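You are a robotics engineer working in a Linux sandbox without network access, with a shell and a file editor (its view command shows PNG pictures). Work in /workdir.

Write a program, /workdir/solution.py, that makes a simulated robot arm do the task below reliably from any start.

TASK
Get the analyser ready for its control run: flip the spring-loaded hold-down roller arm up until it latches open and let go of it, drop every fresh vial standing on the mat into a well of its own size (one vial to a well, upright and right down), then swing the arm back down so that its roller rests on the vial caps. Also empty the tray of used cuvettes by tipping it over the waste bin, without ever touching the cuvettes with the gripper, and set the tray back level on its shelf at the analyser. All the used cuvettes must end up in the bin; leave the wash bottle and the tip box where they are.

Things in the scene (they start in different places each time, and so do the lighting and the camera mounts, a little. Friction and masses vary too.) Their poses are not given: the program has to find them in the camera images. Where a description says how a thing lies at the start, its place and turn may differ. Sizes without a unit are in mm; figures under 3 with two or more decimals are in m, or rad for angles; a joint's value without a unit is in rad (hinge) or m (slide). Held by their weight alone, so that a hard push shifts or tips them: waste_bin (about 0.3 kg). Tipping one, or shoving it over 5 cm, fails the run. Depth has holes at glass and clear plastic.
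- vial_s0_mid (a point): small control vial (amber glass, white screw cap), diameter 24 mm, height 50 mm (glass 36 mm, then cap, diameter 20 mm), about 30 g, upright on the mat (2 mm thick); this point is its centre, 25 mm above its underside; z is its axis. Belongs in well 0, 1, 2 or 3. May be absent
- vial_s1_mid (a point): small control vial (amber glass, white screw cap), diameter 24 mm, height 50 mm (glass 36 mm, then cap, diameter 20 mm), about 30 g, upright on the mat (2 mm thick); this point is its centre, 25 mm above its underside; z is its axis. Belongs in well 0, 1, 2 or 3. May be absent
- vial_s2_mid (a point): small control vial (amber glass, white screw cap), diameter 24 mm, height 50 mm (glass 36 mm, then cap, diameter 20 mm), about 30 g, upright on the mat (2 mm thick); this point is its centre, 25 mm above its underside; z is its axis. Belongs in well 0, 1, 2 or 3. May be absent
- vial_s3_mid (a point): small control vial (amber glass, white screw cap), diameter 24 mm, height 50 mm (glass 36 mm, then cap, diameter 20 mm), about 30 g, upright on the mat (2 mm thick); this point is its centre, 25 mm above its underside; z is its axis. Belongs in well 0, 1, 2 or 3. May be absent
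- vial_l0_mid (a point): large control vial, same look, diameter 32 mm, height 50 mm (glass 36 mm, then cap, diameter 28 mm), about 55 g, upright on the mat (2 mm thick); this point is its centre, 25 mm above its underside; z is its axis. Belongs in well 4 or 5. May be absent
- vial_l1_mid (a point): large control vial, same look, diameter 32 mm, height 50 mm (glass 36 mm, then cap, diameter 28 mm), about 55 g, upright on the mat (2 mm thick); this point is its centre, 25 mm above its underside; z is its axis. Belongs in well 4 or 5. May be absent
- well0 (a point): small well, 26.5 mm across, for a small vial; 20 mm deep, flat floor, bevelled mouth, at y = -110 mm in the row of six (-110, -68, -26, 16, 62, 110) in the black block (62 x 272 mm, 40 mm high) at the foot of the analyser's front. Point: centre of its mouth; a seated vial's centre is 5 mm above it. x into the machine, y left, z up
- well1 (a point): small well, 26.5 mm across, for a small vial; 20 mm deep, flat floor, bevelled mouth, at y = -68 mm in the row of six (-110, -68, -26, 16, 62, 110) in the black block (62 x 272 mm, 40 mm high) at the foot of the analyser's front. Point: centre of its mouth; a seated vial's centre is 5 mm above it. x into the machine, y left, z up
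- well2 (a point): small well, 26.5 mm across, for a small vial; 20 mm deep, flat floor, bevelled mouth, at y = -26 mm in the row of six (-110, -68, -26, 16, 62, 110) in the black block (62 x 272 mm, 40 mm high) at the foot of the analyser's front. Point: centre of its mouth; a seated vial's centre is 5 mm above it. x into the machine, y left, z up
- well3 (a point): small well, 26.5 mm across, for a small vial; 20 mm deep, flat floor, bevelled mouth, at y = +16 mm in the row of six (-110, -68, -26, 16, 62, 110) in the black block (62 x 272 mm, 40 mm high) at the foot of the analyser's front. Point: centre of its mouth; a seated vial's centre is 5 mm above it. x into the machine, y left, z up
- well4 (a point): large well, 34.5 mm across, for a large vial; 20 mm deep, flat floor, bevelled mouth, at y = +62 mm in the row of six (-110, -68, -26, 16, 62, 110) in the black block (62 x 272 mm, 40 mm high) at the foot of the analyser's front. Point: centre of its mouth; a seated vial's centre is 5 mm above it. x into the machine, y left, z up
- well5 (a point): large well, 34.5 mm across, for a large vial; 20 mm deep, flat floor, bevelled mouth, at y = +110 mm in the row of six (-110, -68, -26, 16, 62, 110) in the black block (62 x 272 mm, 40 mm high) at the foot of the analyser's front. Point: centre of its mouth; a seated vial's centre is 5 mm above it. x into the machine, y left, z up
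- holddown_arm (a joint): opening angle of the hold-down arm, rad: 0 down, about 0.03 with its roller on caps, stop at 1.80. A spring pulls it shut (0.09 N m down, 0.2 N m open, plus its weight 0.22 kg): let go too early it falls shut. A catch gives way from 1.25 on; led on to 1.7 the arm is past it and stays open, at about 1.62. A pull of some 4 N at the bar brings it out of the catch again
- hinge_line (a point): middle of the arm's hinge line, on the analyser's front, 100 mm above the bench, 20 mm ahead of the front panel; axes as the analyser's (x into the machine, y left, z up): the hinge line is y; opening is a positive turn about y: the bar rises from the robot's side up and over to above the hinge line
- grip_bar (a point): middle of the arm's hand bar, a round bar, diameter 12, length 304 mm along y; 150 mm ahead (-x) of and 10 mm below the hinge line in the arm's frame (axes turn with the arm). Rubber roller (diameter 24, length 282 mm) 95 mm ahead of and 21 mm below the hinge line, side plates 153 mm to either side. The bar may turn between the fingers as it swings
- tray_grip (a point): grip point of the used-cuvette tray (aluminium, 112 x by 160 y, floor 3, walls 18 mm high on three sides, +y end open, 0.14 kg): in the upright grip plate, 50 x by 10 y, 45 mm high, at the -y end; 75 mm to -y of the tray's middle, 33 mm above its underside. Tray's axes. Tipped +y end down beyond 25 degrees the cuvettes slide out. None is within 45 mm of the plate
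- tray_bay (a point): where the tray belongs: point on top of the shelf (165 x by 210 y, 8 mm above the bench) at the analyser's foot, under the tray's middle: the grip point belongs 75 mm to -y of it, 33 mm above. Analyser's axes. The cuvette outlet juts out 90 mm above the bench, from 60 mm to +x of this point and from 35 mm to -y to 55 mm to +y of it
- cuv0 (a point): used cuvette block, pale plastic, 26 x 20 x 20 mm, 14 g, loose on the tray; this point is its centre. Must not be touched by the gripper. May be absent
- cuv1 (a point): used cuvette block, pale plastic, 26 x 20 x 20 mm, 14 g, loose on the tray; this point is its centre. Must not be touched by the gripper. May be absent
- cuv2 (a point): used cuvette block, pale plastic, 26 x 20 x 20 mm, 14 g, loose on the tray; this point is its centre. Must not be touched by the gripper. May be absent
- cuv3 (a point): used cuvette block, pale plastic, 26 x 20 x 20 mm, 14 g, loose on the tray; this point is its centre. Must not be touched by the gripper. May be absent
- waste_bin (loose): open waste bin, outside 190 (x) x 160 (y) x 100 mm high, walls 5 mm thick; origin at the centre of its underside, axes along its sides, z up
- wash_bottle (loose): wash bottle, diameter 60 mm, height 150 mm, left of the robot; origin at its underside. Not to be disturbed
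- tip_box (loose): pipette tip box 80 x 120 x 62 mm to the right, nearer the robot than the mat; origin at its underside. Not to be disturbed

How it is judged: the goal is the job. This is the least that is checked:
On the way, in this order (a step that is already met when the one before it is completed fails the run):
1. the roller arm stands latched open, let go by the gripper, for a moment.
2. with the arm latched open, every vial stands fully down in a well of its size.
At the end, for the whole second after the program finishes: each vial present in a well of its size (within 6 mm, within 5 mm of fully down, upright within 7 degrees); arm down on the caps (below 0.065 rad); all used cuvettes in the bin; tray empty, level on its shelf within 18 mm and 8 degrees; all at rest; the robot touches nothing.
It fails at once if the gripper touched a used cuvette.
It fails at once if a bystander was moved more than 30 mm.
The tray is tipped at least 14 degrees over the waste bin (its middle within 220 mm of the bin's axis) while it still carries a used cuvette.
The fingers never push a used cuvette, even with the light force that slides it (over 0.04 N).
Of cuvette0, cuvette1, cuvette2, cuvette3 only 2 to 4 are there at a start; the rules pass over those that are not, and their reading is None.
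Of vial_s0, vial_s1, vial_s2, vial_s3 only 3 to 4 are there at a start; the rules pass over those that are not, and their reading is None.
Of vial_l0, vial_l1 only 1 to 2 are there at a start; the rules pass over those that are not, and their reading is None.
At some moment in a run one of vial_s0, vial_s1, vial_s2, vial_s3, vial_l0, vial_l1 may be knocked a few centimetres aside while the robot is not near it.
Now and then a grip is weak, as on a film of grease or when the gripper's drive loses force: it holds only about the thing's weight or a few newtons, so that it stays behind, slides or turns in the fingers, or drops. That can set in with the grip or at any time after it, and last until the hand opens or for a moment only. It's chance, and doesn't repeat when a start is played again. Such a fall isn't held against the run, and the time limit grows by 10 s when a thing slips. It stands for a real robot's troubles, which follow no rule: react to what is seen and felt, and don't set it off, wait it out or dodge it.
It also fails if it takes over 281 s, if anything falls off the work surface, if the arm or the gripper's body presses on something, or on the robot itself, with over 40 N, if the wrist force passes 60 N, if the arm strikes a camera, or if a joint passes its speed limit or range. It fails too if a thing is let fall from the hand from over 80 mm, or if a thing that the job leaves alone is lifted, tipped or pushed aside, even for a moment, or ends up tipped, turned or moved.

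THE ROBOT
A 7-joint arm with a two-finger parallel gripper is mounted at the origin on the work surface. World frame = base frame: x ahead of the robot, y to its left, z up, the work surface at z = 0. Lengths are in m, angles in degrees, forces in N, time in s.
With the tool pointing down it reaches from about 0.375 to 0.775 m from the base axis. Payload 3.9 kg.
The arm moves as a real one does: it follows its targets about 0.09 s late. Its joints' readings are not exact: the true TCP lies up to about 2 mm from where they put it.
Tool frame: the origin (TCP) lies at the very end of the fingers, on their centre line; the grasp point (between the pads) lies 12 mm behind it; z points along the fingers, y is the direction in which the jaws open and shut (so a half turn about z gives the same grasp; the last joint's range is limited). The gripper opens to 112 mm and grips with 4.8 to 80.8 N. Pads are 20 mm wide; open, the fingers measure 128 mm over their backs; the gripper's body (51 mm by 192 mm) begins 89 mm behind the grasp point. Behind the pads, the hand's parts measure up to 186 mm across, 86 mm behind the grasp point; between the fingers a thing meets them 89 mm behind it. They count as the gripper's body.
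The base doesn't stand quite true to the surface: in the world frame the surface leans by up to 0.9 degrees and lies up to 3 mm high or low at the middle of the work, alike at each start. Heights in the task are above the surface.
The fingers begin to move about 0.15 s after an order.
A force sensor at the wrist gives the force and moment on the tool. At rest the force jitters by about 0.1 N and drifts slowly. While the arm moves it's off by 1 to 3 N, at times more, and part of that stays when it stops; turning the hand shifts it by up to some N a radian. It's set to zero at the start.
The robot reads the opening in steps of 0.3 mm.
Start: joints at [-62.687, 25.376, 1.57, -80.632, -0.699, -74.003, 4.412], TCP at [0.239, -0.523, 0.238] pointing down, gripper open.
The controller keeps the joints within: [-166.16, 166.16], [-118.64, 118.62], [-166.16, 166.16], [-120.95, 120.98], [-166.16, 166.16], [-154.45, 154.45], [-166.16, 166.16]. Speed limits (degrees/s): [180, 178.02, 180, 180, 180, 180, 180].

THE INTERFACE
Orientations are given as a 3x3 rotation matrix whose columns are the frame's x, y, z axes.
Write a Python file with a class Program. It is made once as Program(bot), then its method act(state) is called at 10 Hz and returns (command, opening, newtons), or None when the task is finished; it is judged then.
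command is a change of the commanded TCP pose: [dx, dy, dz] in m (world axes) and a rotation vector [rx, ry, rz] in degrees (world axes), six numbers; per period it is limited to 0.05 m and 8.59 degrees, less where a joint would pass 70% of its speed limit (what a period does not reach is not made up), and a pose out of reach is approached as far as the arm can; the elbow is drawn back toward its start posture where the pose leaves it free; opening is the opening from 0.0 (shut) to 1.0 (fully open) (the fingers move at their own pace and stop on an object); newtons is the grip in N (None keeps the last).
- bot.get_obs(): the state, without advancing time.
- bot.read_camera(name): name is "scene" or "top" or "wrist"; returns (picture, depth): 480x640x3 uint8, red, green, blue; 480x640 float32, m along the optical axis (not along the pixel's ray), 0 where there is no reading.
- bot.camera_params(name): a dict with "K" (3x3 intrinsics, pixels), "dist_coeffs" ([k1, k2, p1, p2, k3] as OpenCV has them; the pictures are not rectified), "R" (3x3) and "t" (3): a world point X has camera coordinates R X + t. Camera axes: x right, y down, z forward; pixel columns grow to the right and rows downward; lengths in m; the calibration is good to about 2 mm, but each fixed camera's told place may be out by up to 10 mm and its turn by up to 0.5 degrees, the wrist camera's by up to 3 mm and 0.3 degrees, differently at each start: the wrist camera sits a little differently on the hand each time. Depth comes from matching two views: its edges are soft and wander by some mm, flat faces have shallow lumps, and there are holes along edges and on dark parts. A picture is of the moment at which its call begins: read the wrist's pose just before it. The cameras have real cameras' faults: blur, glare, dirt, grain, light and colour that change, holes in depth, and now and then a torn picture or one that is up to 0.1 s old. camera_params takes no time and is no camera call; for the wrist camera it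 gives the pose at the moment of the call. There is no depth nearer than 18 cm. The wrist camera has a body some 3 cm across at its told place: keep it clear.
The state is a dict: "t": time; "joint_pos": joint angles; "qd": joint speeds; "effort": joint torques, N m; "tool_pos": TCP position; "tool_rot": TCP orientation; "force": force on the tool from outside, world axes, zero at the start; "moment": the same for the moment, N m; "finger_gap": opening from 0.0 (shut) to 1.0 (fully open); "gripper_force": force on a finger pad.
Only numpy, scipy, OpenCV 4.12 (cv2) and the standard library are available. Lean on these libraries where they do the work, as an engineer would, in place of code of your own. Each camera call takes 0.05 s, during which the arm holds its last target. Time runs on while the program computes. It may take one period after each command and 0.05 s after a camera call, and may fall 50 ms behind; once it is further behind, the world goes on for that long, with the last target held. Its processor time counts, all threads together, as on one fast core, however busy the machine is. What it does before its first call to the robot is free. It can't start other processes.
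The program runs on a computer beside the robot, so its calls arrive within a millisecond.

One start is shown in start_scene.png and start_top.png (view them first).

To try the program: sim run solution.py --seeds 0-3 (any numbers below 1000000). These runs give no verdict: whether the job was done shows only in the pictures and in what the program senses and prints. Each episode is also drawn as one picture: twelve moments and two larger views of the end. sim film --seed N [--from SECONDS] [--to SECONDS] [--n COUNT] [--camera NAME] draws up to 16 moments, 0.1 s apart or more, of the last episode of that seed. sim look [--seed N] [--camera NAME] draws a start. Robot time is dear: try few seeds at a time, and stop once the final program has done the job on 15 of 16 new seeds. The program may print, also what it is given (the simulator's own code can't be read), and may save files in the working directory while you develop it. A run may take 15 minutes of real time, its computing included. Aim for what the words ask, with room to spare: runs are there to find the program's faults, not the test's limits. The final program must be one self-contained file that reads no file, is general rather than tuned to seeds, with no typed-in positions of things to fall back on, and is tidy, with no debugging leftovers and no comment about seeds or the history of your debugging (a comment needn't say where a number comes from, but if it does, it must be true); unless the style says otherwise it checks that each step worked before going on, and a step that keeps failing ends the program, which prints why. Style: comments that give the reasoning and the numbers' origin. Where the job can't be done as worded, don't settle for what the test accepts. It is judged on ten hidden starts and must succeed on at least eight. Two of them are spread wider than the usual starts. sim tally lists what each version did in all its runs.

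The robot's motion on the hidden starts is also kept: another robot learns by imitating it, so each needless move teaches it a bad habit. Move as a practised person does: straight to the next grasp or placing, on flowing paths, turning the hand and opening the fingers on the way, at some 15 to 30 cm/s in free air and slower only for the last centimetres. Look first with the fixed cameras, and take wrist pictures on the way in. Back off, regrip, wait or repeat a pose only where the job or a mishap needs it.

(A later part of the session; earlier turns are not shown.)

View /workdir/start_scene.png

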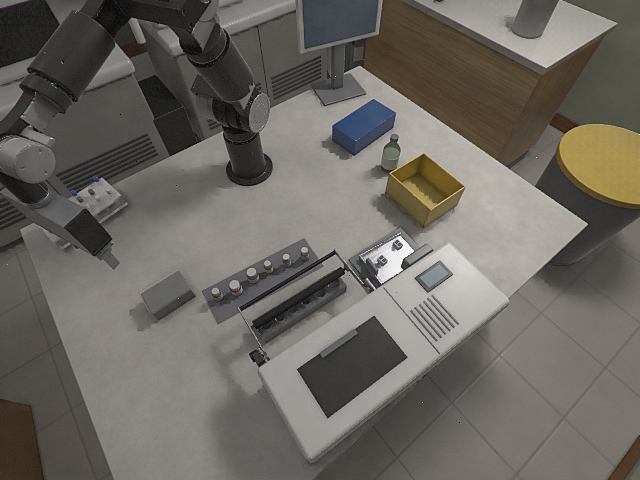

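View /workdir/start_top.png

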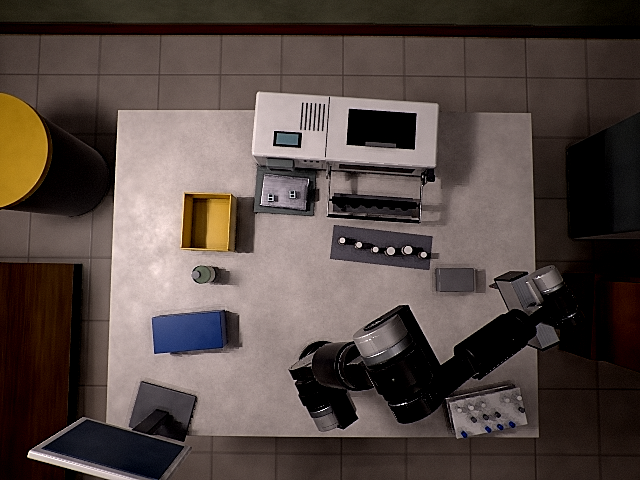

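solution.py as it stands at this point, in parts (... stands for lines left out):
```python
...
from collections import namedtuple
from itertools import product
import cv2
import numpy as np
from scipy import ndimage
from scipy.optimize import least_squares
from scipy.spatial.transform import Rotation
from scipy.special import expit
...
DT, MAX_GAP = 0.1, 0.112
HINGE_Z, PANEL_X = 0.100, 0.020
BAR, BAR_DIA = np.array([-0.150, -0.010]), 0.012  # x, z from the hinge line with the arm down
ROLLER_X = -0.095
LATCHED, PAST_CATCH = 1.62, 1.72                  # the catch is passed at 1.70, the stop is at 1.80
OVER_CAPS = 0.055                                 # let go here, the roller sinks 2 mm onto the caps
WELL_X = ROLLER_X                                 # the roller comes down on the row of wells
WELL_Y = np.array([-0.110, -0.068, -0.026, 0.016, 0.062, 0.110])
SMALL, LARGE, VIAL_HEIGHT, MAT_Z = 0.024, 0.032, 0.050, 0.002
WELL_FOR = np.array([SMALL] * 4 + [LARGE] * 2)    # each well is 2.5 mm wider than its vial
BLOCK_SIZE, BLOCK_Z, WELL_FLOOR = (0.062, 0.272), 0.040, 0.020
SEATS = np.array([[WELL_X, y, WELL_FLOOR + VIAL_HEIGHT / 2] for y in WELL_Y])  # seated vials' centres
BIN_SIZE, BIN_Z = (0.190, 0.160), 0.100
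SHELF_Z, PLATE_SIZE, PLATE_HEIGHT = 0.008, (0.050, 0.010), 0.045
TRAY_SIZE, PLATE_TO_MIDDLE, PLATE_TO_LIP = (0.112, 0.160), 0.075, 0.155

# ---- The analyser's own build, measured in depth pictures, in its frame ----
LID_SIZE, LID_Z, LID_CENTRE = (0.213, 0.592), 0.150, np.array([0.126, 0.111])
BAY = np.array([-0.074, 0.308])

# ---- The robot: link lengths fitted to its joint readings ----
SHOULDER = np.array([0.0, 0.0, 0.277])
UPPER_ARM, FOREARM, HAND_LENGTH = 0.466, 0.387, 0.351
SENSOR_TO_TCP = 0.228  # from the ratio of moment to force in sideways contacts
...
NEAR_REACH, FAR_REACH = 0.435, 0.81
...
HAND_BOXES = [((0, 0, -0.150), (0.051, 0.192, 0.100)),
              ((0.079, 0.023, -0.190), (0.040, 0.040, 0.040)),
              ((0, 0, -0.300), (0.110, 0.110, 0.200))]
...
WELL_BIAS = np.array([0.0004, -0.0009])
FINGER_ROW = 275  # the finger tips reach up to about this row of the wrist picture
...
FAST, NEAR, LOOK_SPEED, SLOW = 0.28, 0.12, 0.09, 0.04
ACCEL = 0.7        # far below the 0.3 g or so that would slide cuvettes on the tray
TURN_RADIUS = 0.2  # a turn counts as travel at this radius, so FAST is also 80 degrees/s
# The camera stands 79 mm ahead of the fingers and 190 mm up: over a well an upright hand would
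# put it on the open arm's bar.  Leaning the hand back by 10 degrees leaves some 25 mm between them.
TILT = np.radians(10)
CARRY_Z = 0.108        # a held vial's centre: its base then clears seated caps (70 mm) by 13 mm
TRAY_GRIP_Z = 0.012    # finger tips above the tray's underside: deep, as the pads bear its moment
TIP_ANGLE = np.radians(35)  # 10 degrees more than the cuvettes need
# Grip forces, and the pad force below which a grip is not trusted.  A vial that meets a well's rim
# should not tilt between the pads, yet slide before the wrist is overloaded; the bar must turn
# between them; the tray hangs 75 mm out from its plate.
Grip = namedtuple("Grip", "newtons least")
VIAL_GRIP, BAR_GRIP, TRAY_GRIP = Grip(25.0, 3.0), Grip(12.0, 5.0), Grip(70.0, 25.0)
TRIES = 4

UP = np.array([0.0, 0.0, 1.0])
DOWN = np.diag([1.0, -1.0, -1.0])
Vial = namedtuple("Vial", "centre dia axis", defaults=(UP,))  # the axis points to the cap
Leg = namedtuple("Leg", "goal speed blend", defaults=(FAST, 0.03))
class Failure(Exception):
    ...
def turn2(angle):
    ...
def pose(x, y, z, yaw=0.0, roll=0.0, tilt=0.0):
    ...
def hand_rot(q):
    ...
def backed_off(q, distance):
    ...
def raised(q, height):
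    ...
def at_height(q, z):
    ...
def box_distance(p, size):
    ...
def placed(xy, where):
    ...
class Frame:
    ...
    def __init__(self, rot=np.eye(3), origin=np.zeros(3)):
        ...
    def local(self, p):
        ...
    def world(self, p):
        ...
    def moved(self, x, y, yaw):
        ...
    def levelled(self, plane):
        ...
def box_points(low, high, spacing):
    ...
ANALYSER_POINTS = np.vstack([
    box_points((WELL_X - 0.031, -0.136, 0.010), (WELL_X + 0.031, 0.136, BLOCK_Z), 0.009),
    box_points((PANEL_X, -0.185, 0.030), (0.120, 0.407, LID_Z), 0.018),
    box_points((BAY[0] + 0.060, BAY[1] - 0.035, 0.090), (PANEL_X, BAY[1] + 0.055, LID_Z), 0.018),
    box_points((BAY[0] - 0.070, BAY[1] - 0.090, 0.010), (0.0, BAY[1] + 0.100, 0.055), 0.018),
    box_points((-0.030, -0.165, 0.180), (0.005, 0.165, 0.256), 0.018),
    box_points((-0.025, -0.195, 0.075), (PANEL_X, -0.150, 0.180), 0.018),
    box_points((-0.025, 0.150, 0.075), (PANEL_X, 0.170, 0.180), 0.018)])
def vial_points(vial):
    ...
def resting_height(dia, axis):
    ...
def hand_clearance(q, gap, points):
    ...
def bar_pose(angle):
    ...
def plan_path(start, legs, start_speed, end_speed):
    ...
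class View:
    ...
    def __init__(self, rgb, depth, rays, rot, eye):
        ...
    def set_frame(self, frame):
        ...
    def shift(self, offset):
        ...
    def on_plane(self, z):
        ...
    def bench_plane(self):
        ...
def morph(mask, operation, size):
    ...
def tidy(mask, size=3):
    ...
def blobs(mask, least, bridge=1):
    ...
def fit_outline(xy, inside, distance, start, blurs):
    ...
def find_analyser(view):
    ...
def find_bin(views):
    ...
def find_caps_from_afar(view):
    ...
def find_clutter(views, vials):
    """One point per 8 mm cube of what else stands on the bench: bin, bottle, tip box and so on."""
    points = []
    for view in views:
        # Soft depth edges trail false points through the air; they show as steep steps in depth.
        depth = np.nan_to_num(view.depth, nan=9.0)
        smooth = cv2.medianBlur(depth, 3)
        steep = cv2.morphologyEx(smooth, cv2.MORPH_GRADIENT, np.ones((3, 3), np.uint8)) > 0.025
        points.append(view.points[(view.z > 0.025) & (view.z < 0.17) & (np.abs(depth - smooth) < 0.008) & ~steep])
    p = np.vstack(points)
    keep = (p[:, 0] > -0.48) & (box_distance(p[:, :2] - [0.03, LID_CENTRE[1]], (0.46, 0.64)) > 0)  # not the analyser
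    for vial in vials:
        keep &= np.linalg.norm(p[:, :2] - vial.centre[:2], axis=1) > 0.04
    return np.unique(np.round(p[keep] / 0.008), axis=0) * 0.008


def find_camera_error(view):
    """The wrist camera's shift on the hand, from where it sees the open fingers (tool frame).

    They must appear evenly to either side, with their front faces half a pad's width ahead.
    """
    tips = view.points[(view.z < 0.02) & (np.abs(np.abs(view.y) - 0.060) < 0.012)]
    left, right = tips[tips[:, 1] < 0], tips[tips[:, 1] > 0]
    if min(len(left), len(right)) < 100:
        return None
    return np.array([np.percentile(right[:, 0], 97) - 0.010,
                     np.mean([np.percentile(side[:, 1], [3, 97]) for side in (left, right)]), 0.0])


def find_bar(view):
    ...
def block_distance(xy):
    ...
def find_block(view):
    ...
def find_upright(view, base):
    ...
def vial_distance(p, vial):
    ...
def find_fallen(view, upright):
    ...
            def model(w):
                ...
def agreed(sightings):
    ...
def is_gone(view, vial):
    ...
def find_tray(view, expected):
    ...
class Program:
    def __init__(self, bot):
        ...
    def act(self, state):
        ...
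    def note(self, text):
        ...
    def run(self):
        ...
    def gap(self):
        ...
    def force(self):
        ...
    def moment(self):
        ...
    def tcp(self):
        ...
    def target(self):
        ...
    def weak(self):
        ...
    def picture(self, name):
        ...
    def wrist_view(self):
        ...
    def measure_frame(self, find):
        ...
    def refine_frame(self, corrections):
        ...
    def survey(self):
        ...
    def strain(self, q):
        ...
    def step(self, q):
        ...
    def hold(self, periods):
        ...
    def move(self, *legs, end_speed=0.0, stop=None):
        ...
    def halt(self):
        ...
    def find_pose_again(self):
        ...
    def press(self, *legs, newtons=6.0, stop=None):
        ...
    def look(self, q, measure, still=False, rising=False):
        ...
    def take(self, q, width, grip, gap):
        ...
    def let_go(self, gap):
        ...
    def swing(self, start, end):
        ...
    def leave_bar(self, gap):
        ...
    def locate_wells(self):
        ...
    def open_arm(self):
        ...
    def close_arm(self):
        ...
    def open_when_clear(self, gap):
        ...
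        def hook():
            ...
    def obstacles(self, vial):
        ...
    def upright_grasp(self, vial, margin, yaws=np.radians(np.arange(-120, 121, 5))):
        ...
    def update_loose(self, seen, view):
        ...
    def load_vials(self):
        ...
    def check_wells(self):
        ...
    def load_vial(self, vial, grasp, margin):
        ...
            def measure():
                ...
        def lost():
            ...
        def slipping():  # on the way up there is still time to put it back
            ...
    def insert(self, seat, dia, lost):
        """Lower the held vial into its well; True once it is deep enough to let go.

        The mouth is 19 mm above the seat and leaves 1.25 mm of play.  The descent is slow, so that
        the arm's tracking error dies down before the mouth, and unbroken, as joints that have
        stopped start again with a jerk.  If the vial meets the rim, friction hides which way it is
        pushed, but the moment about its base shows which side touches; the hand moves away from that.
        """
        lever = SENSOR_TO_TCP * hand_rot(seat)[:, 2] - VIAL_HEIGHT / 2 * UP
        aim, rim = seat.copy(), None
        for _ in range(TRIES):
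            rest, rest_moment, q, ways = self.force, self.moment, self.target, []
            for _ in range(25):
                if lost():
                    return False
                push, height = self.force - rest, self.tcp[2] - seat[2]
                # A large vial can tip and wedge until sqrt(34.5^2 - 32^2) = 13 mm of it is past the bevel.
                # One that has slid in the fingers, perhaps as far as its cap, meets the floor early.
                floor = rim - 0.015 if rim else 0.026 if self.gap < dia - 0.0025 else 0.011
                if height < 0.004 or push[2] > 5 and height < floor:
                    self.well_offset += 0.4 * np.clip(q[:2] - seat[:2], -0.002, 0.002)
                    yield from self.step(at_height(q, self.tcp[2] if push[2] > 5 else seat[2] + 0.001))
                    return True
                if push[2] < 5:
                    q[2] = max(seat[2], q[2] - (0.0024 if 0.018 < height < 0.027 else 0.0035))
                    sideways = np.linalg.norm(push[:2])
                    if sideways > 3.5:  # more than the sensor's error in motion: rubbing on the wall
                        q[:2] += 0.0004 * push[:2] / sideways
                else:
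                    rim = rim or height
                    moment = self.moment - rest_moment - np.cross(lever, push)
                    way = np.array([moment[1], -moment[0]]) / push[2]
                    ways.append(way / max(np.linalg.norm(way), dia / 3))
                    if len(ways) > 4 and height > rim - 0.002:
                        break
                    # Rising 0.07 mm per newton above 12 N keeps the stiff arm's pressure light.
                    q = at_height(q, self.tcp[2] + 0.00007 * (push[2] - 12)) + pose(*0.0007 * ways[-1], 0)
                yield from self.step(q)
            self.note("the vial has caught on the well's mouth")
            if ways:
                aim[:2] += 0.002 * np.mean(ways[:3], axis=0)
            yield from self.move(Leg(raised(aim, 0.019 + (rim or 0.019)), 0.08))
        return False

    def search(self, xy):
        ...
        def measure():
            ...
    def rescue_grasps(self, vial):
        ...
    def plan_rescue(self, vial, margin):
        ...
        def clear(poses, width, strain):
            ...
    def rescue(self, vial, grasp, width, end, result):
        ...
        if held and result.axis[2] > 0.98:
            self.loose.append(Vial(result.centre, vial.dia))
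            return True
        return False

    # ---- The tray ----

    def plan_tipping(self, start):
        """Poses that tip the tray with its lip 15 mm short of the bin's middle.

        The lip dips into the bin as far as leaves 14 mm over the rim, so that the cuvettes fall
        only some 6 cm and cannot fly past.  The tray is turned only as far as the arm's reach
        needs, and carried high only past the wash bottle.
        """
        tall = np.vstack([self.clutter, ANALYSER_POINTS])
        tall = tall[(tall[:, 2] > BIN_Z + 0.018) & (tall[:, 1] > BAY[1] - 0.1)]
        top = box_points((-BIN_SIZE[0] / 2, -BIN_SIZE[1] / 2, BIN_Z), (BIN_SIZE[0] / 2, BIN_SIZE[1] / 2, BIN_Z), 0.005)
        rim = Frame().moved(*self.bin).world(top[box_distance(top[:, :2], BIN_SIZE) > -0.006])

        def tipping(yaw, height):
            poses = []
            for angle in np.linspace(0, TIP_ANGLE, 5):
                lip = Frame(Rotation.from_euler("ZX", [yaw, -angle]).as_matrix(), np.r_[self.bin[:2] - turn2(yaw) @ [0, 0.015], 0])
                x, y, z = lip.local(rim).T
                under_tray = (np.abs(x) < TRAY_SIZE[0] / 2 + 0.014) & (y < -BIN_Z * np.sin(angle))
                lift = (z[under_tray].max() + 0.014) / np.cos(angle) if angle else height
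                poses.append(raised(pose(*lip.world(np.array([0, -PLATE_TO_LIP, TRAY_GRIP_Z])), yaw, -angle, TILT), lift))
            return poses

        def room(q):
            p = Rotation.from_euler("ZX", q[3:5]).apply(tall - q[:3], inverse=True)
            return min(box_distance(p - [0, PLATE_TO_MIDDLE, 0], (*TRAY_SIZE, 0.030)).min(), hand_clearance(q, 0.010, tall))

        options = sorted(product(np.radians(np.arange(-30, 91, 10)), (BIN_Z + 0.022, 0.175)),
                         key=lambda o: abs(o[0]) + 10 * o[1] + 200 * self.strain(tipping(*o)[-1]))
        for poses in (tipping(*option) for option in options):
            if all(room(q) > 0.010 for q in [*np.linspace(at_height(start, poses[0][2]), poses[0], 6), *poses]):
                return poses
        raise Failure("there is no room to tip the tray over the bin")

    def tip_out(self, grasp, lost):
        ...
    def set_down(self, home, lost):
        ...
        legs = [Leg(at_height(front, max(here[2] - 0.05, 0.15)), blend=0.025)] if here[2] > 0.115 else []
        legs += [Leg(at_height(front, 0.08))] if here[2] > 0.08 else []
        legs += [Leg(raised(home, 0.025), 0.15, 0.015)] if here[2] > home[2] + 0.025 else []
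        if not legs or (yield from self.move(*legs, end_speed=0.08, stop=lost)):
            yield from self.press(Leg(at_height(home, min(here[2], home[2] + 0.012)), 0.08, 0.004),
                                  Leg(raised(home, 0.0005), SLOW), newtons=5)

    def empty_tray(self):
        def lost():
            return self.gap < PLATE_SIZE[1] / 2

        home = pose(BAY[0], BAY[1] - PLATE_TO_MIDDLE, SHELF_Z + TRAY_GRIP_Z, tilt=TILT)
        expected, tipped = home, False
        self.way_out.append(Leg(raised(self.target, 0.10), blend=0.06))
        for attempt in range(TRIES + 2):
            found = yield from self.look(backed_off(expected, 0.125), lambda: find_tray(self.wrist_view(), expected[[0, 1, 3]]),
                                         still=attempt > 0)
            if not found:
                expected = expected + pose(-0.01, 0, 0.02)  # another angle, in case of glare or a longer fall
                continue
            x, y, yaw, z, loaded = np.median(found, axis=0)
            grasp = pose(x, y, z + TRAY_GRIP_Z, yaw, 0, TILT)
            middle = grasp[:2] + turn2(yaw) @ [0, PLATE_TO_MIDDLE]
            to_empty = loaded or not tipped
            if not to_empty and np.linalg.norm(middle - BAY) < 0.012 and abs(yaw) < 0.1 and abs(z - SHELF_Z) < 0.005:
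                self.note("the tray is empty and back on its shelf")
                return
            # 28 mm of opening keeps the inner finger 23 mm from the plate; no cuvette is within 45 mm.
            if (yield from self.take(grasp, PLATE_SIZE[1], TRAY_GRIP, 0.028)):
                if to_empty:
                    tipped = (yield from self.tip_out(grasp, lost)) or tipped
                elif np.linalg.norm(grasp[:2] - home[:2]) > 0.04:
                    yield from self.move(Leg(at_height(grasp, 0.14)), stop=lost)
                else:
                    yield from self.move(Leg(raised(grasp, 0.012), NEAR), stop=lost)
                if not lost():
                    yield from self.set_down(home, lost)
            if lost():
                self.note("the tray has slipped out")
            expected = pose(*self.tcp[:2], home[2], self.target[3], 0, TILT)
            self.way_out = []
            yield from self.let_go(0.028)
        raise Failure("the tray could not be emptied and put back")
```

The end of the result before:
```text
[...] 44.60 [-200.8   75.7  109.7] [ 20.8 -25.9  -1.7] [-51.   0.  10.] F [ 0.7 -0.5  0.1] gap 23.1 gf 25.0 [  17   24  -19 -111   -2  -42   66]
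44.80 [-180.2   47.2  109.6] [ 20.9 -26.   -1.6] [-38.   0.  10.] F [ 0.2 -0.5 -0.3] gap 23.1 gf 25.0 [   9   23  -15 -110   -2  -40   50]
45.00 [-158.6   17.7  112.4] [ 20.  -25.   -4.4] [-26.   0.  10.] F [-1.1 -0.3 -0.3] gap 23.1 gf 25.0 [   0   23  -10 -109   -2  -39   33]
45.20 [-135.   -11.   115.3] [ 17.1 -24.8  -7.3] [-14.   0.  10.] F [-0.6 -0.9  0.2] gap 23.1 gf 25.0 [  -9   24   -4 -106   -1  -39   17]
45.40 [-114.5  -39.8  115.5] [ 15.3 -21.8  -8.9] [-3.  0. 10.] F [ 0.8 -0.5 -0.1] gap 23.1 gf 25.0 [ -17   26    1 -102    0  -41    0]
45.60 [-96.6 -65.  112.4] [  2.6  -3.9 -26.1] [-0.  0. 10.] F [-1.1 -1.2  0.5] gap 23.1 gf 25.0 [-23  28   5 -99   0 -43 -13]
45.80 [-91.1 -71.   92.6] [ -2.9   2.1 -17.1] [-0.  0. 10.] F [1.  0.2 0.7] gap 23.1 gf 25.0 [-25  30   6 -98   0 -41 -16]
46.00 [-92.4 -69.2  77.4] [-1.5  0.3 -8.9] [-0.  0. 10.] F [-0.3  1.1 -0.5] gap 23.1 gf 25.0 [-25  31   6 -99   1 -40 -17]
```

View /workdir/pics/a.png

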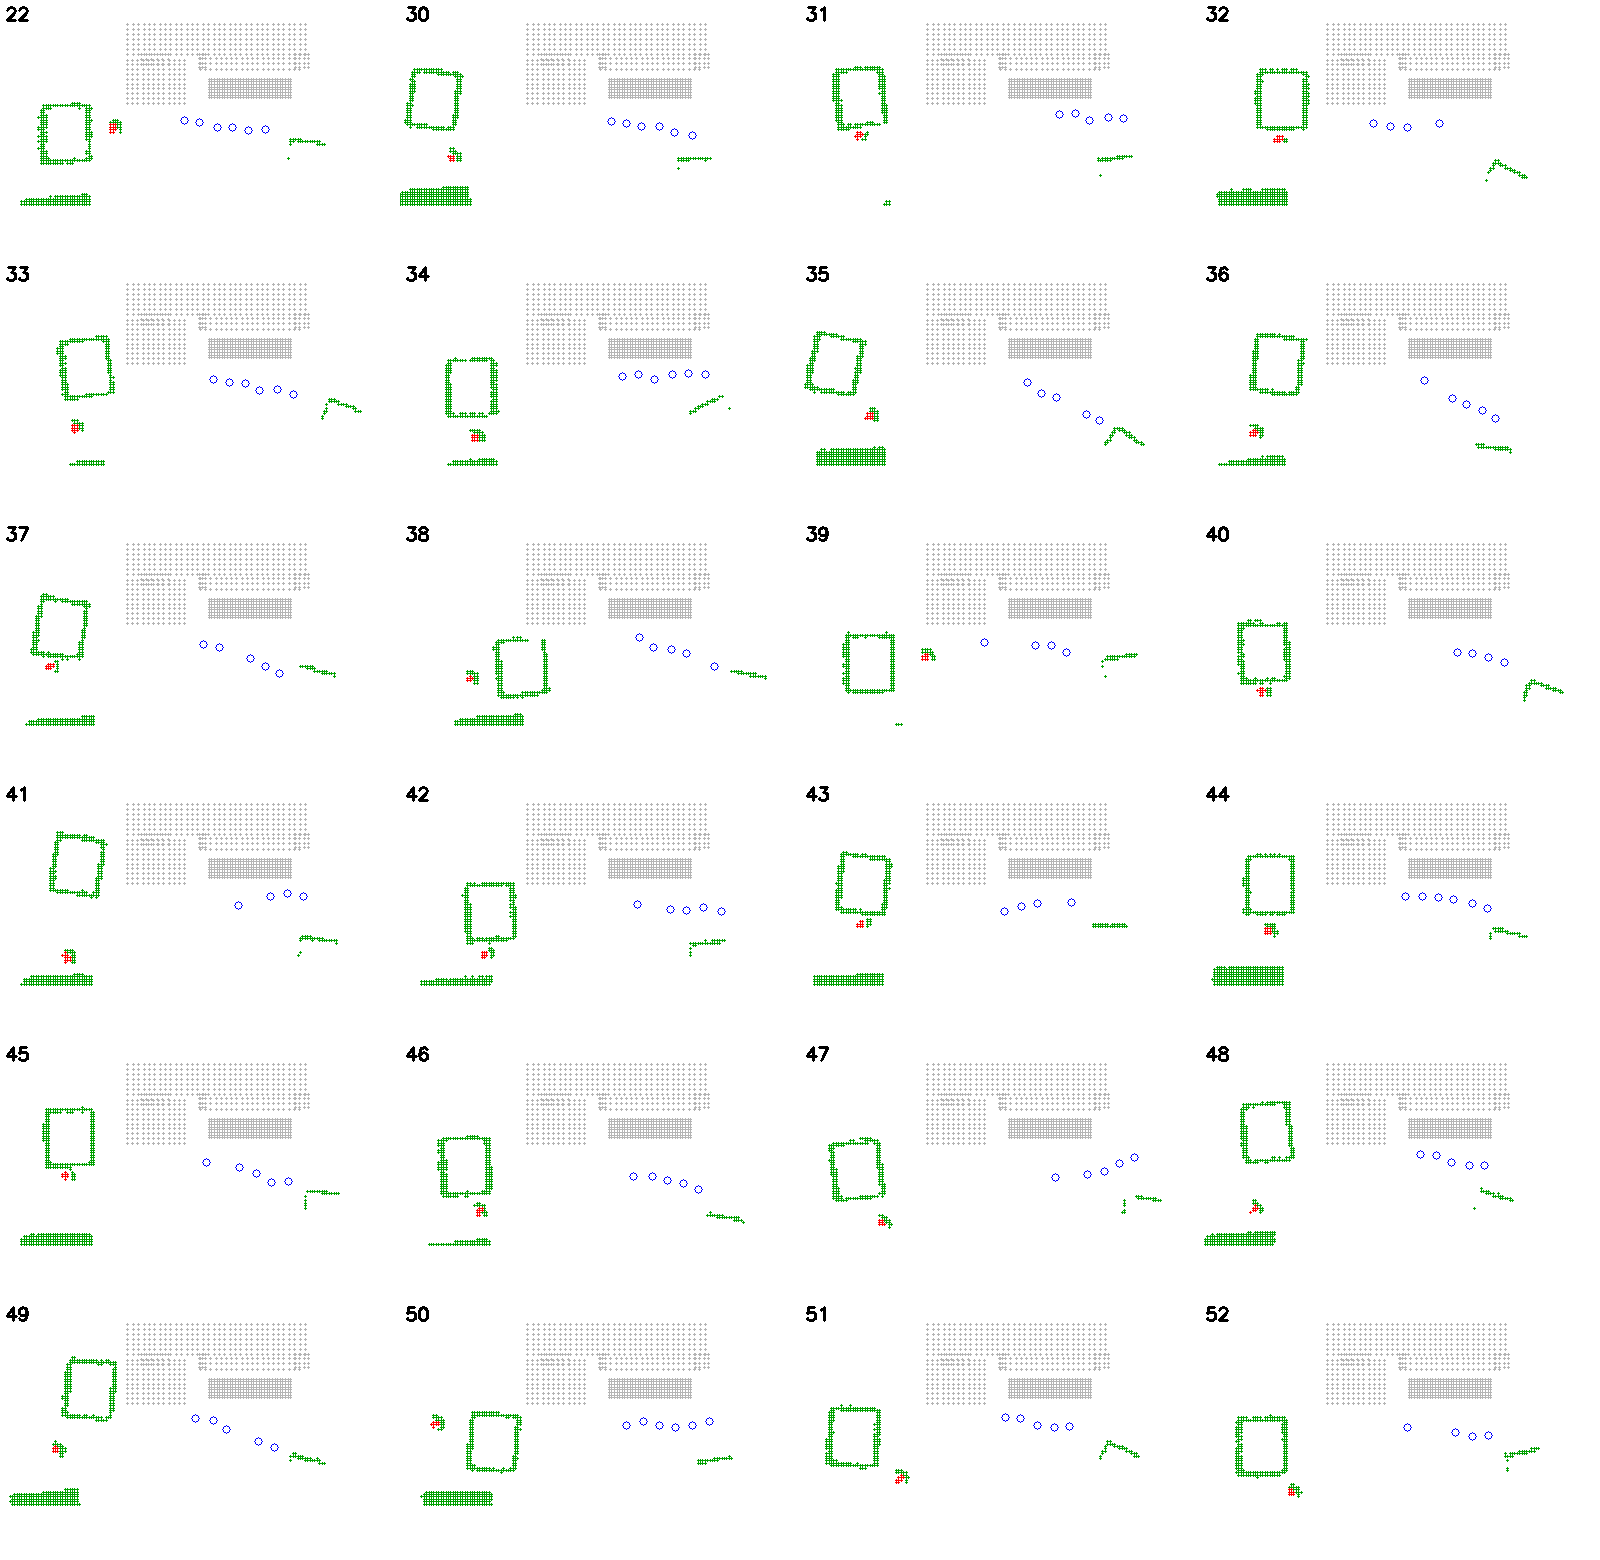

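```bash
cd /workdir && cat > e5.py <<'E'
exec(open('ed.py').read())
rep("Grip(25.0, 3.0)","Grip(20.0, 3.0)")
rep("q[2] - (0.0024 if 0.018 < height < 0.027 else 0.0035))","q[2] - (0.0035 if height > 0.027 else 0.0026))")
rep("at_height(q, self.tcp[2] if push[2] > 5 else seat[2] + 0.001)","at_height(q, self.tcp[2] + 0.001 if push[2] > 5 else seat[2] + 0.001)")
rep("BIN_SIZE, BIN_Z = (0.190, 0.160), 0.100\n","BIN_SIZE, BIN_Z = (0.190, 0.160), 0.100\nBOTTLE_DIA, BOTTLE_Z = 0.060, 0.150\n")
span("    keep = (p[:, 0] > -0.48)","def find_camera_error",'''    keep = box_distance(p[:, :2] - [-0.19, 0.15], (0.58, 1.50)) < 0  # between the robot's base and the casing
    keep &= box_distance(p[:, :2] - [0.03, LID_CENTRE[1]], (0.46, 0.64)) > 0  # not the analyser
    for vial in vials:
        keep &= np.linalg.norm(p[:, :2] - vial.centre[:2], axis=1) > 0.04
    p = np.unique(np.round(p[keep] / 0.008), axis=0) * 0.008
    # The bottle is clear plastic and shows little but its top, which is higher than anything else.
    top = p[p[:, 2] > BIN_Z + 0.025]
    if len(top):
        bottle = box_points((-BOTTLE_DIA / 2, -BOTTLE_DIA / 2, 0.03), (BOTTLE_DIA / 2, BOTTLE_DIA / 2, BOTTLE_Z), 0.012)
        p = np.vstack([p, bottle[np.hypot(*bottle.T[:2]) < 0.55 * BOTTLE_DIA] + [*np.median(top[:, :2], axis=0), 0]])
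    return p


''')
span("    def plan_tipping(self","    def empty_tray",'''    def tipping_poses(self, yaw, height, rim):
        """From level at height to fully tipped, the lip staying 15 mm short of the bin's middle.

        The lip dips into the bin as far as leaves 14 mm over the rim, so that the cuvettes have
        only some 7 cm to fall and cannot fly past.
        """
        over_bin = np.r_[self.bin[:2] - turn2(yaw) @ [0, 0.015], 0]
        across, along = placed(rim[:, :2], np.r_[over_bin[:2], yaw]).T
        to_rim = -along[(np.abs(across) < TRAY_SIZE[0] / 2 + 0.014) & (along < 0)].max()
        poses = []
        for angle in np.linspace(0, TIP_ANGLE, 5):
            z = BIN_Z + 0.014 / np.cos(angle) - to_rim * np.tan(angle) if angle else height
            lip = Rotation.from_euler("ZX", [yaw, -angle]).apply([0, PLATE_TO_LIP, -TRAY_GRIP_Z])
            poses.append(pose(*(over_bin + z * UP - lip), yaw, -angle, TILT))
        return poses

    def plan_tipping(self, start):
        """The legs from start, in front of the outlet, to the tray tipped over the bin.

        The tray is turned only as far as reach and room need, and carried high only past the bottle.
        """
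        half = np.divide(BIN_SIZE, 2)
        top = box_points((*-half, BIN_Z), (*half, BIN_Z), 0.005)
        rim = Frame().moved(*self.bin).world(top[box_distance(top[:, :2], BIN_SIZE) > -0.006])
        others = self.clutter[box_distance(placed(self.clutter[:, :2], self.bin), BIN_SIZE) > 0.015]
        points = np.vstack([others, ANALYSER_POINTS, rim])
        points = points[(points[:, 2] > 0.08) & (points[:, 0] < 0.05) & (points[:, 1] > BAY[1] - 0.1)]

        def room(q):
            p = Rotation.from_euler("ZX", q[3:5]).apply(points - q[:3], inverse=True)
            tray = box_distance(p - [0, PLATE_TO_MIDDLE, TRAY_WALL / 2 - TRAY_GRIP_Z], (*TRAY_SIZE, TRAY_WALL))
            return min(tray.min(), hand_clearance(q, PLATE_SIZE[1], points))

        options = [self.tipping_poses(yaw, height, rim)
                   for yaw, height in product(np.radians(np.arange(-60, 91, 10)), (BIN_Z + 0.025, BOTTLE_Z + 0.030))]
        options.sort(key=lambda poses: abs(poses[0][3]) + 10 * poses[0][2] + 200 * max(map(self.strain, poses[::2])))
        for margin, poses in product((0.012, 0.004), options):
            legs = [Leg(at_height(start, poses[0][2] + 0.005), 0.2, 0.025), Leg(poses[0], 0.24), *(Leg(q, 0.14) for q in poses[1:])]
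            if all(room(q) > margin for q in plan_path(start, legs, 0.0, 0.0)[::-1]):
                return legs
        raise Failure("there is no room to tip the tray over the bin")

    def tip_out(self, grasp, lost):
        """Lift the tray out from under the outlet and tip it; False if the grip fails on the way."""
        drawn = at_height(grasp, 0.07)
        drawn[0] = min(grasp[0], BAY[0] - DRAW_OUT)
        legs = self.plan_tipping(drawn)
        # While the tray is still low, a weak grip is reason to put it down; after that the bin is as near.
        lifted = yield from self.move(Leg(raised(grasp, 0.02), NEAR, 0.015), Leg(drawn, 0.2), *legs,
                                      stop=lambda: lost() or self.weak() and self.target[2] < 0.11)
        if lifted:
            yield from self.hold(5)  # at TIP_ANGLE a cuvette needs about 0.35 s for the tray's length
            self.way_out = [leg._replace(speed=FAST) for leg in legs[-2::-1]]  # back the way that is known to be clear
        return lifted

    def set_down(self, home, lost):
        """Bring the tray down in front of the outlet and in under it, and land it by touch."""
        here = self.target
        legs = [Leg(at_height(home - pose(DRAW_OUT, 0, 0), 0.075))] if here[2] > 0.075 else []
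        legs += [Leg(raised(home, 0.025), 0.15, 0.015)] if here[2] > home[2] + 0.025 else []
        if not legs or (yield from self.move(*legs, end_speed=0.08, stop=lost)):
            yield from self.press(Leg(at_height(home, min(here[2], home[2] + 0.012)), 0.08, 0.004),
                                  Leg(raised(home, 0.0005), SLOW), newtons=5)

''')
rep('''                    yield from self.move(Leg(at_height(grasp, 0.14)), stop=lost)
''','''                    yield from self.move(Leg(at_height(grasp, 0.14)), Leg(at_height(home - pose(DRAW_OUT, 0, 0), 0.14)), stop=lost)
''')
rep("TRAY_SIZE, PLATE_TO_MIDDLE, PLATE_TO_LIP = (0.112, 0.160), 0.075, 0.155","TRAY_SIZE, TRAY_WALL, PLATE_TO_MIDDLE, PLATE_TO_LIP = (0.112, 0.160), 0.018, 0.075, 0.155")
rep("TIP_ANGLE = ","DRAW_OUT = 0.028       # the tray rises this far in front of its place, as the outlet is only 4 mm behind it\nTIP_ANGLE = ")
save()
E
python3 e5.py; cat > t4.py <<'E'
import pickle,glob,time,numpy as np,solution as S
from scipy.spatial.transform import Rotation as R
np.set_printoptions(suppress=True,precision=3,linewidth=200)
B=S.box_points((-.03,-.03,.03),(.03,.03,.15),.012);B=B[np.hypot(*B.T[:2])<.033]
def go(p,c,b):
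    p.clutter=np.vstack([c,B+[*b,0]]);t=time.process_time()
    try:legs=p.plan_tipping(S.pose(-.102,.233,.07,tilt=S.TILT))
    except S.Failure:return 'FAIL'
    t=time.process_time()-t;P=S.plan_path(legs[-1].goal,[l._replace(speed=S.FAST) for l in legs[-2::-1]]+[S.Leg(S.pose(-.102,.233,.075,tilt=S.TILT))],0,0)
    cl=min(S.box_distance(R.from_euler('ZX',q[3:5]).apply(B+[*b,0]-q[:3],inverse=True)-[0,.075,-.003],(.112,.16,.018)).min() for q in P)
    return '%d/%d s%.0f c%.0f t%.2f'%(np.degrees(legs[1].goal[3]).round(),legs[1].goal[2]*1e3,1e3*max(map(p.strain,P)),cl*1e3,t)
for f in sorted(glob.glob('sv/*.pkl')):
    d=pickle.load(open(f,'rb'));c=d['clutter'];c=c[S.box_distance(c[:,:2]-[-.19,.15],(.58,1.5))<0];t=c[c[:,2]>.125]
    p=S.Program(None);p.frame=S.Frame(*d['frame']);p.bin=d['bin'];b=np.median(t[:,:2],0)
    c0=c[np.linalg.norm(c[:,:2]-b,axis=1)>.05]
    alt=[go(p,c0,x) for x in [p.bin[:2]+o for o in ([0,-.13],[.06,-.13],[-.06,-.13])] if x[0]<-.2 or x[1]>.46]
    print(f,len(t),np.ptp(t,axis=0),b,p.frame.world(np.r_[b,0])[:2],go(p,c,b),alt)
E
python3 t4.py
```

```text
sv/22.pkl 22 [0.024 0.016 0.024] [-0.224  0.456] [0.417 0.262] -40/192 s0 c31 t0.23 ['-50/192 s0 c14 t0.21', '-20/192 s0 c13 t0.14', '20/137 s0 c13 t0.06']
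sv/30.pkl 13 [0.016 0.016 0.016] [-0.32   0.664] [0.292 0.396] 0/137 s0 c103 t0.05 ['-50/192 s0 c14 t0.22', '-20/192 s0 c13 t0.16', '20/192 s0 c13 t0.15']
sv/31.pkl 15 [0.024 0.024 0.008] [-0.248  0.64 ] [0.424 0.445] 0/137 s0 c38 t0.05 ['-50/192 s0 c14 t0.19', '-20/192 s0 c13 t0.14', '20/192 s0 c13 t0.17']
sv/32.pkl 18 [0.016 0.024 0.024] [-0.264  0.568] [0.353 0.38 ] 0/137 s0 c46 t0.05 []
sv/33.pkl 15 [0.024 0.016 0.016] [-0.36   0.584] [0.301 0.431] 0/137 s0 c120 t0.06 ['30/137 s0 c13 t0.08']
sv/34.pkl 14 [0.016 0.016 0.008] [-0.392  0.584] [0.261 0.401] 0/137 s0 c80 t0.05 ['-50/192 s0 c14 t0.25', '-20/192 s0 c13 t0.15', '20/137 s0 c13 t0.06']
sv/35.pkl 17 [0.016 0.024 0.016] [-0.32  0.6 ] [0.299 0.393] 0/137 s0 c89 t0.07 ['-50/192 s0 c14 t0.25', '-20/192 s0 c13 t0.18', '20/192 s0 c13 t0.18']
sv/36.pkl 18 [0.016 0.024 0.016] [-0.376  0.656] [0.272 0.439] 0/137 s0 c161 t0.05 ['20/192 s0 c13 t0.17']
sv/37.pkl 16 [0.016 0.024 0.016] [-0.288  0.664] [0.363 0.489] 0/137 s0 c50 t0.07 ['-50/192 s0 c14 t0.22', '-20/192 s0 c13 t0.19', '20/192 s0 c13 t0.21']
sv/38.pkl 12 [0.016 0.016 0.016] [-0.328  0.6  ] [0.31  0.512] 20/137 s0 c149 t0.06 ['50/137 s0 c14 t0.06', '80/137 s0 c15 t0.10', '20/137 s0 c13 t0.06']
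sv/39.pkl 14 [0.016 0.016 0.016] [-0.256  0.416] [0.418 0.252] 60/137 s0 c13 t0.24 ['-50/192 s0 c14 t0.26', '-20/192 s0 c13 t0.19', '20/137 s0 c13 t0.06']
sv/40.pkl 14 [0.024 0.024 0.016] [-0.372  0.628] [0.325 0.49 ] 0/137 s0 c45 t0.05 ['-50/192 s0 c14 t0.20', '-20/192 s0 c13 t0.14', '20/137 s0 c13 t0.06']
sv/41.pkl 18 [0.032 0.024 0.016] [-0.392  0.608] [0.244 0.428] 0/137 s0 c223 t0.05 []
sv/42.pkl 14 [0.016 0.016 0.008] [-0.384  0.552] [0.27  0.358] 0/137 s0 c61 t0.05 ['-50/192 s0 c14 t0.17', '20/137 s0 c13 t0.05']
sv/43.pkl 17 [0.016 0.016 0.016] [-0.28   0.632] [0.352 0.424] 0/137 s0 c51 t0.05 ['-50/192 s0 c14 t0.22', '-20/192 s0 c13 t0.15', '20/192 s0 c13 t0.15']
sv/44.pkl 15 [0.016 0.016 0.008] [-0.304  0.608] [0.316 0.395] 0/137 s0 c71 t0.05 ['-50/192 s0 c14 t0.22', '-20/192 s0 c13 t0.15', '20/192 s0 c13 t0.16']
sv/45.pkl 13 [0.024 0.016 0.008] [-0.256  0.616] [0.377 0.425] 0/137 s0 c46 t0.05 ['-50/192 s0 c14 t0.25', '-20/192 s0 c13 t0.18', '20/192 s0 c13 t0.20']
sv/46.pkl 14 [0.024 0.016 0.008] [-0.368  0.568] [0.292 0.364] 0/137 s0 c63 t0.05 ['-50/192 s0 c14 t0.21', '-20/192 s0 c13 t0.14', '20/137 s0 c13 t0.06']
sv/47.pkl 14 [0.016 0.016 0.016] [-0.408  0.56 ] [0.288 0.426] 0/137 s0 c90 t0.05 ['-50/192 s0 c14 t0.22', '-20/192 s0 c13 t0.15', '20/137 s0 c13 t0.06']
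sv/48.pkl 15 [0.024 0.024 0.024] [-0.36   0.648] [0.275 0.391] 0/137 s0 c171 t0.05 ['-50/192 s0 c14 t0.21', '-20/192 s0 c13 t0.16', '20/192 s0 c13 t0.16']
sv/49.pkl 14 [0.016 0.016 0.024] [-0.296  0.648] [0.326 0.42 ] 0/137 s0 c157 t0.05 []
sv/50.pkl 14 [0.016 0.024 0.016] [-0.212  0.712] [0.399 0.531] 20/137 s0 c146 t0.05 ['60/137 s0 c18 t0.09', '70/192 s0 c14 t0.17', '20/137 s0 c13 t0.05']
sv/51.pkl 14 [0.024 0.024 0.008] [-0.4    0.504] [0.274 0.356] 0/137 s0 c60 t0.05 ['-50/192 s0 c14 t0.21', '-20/192 s0 c13 t0.15', '20/137 s0 c13 t0.06']
sv/52.pkl 13 [0.016 0.016 0.008] [-0.44   0.528] [0.258 0.39 ] 0/137 s0 c68 t0.05 ['-50/192 s0 c14 t0.21', '-20/192 s0 c13 t0.15', '20/137 s0 c13 t0.06']
```

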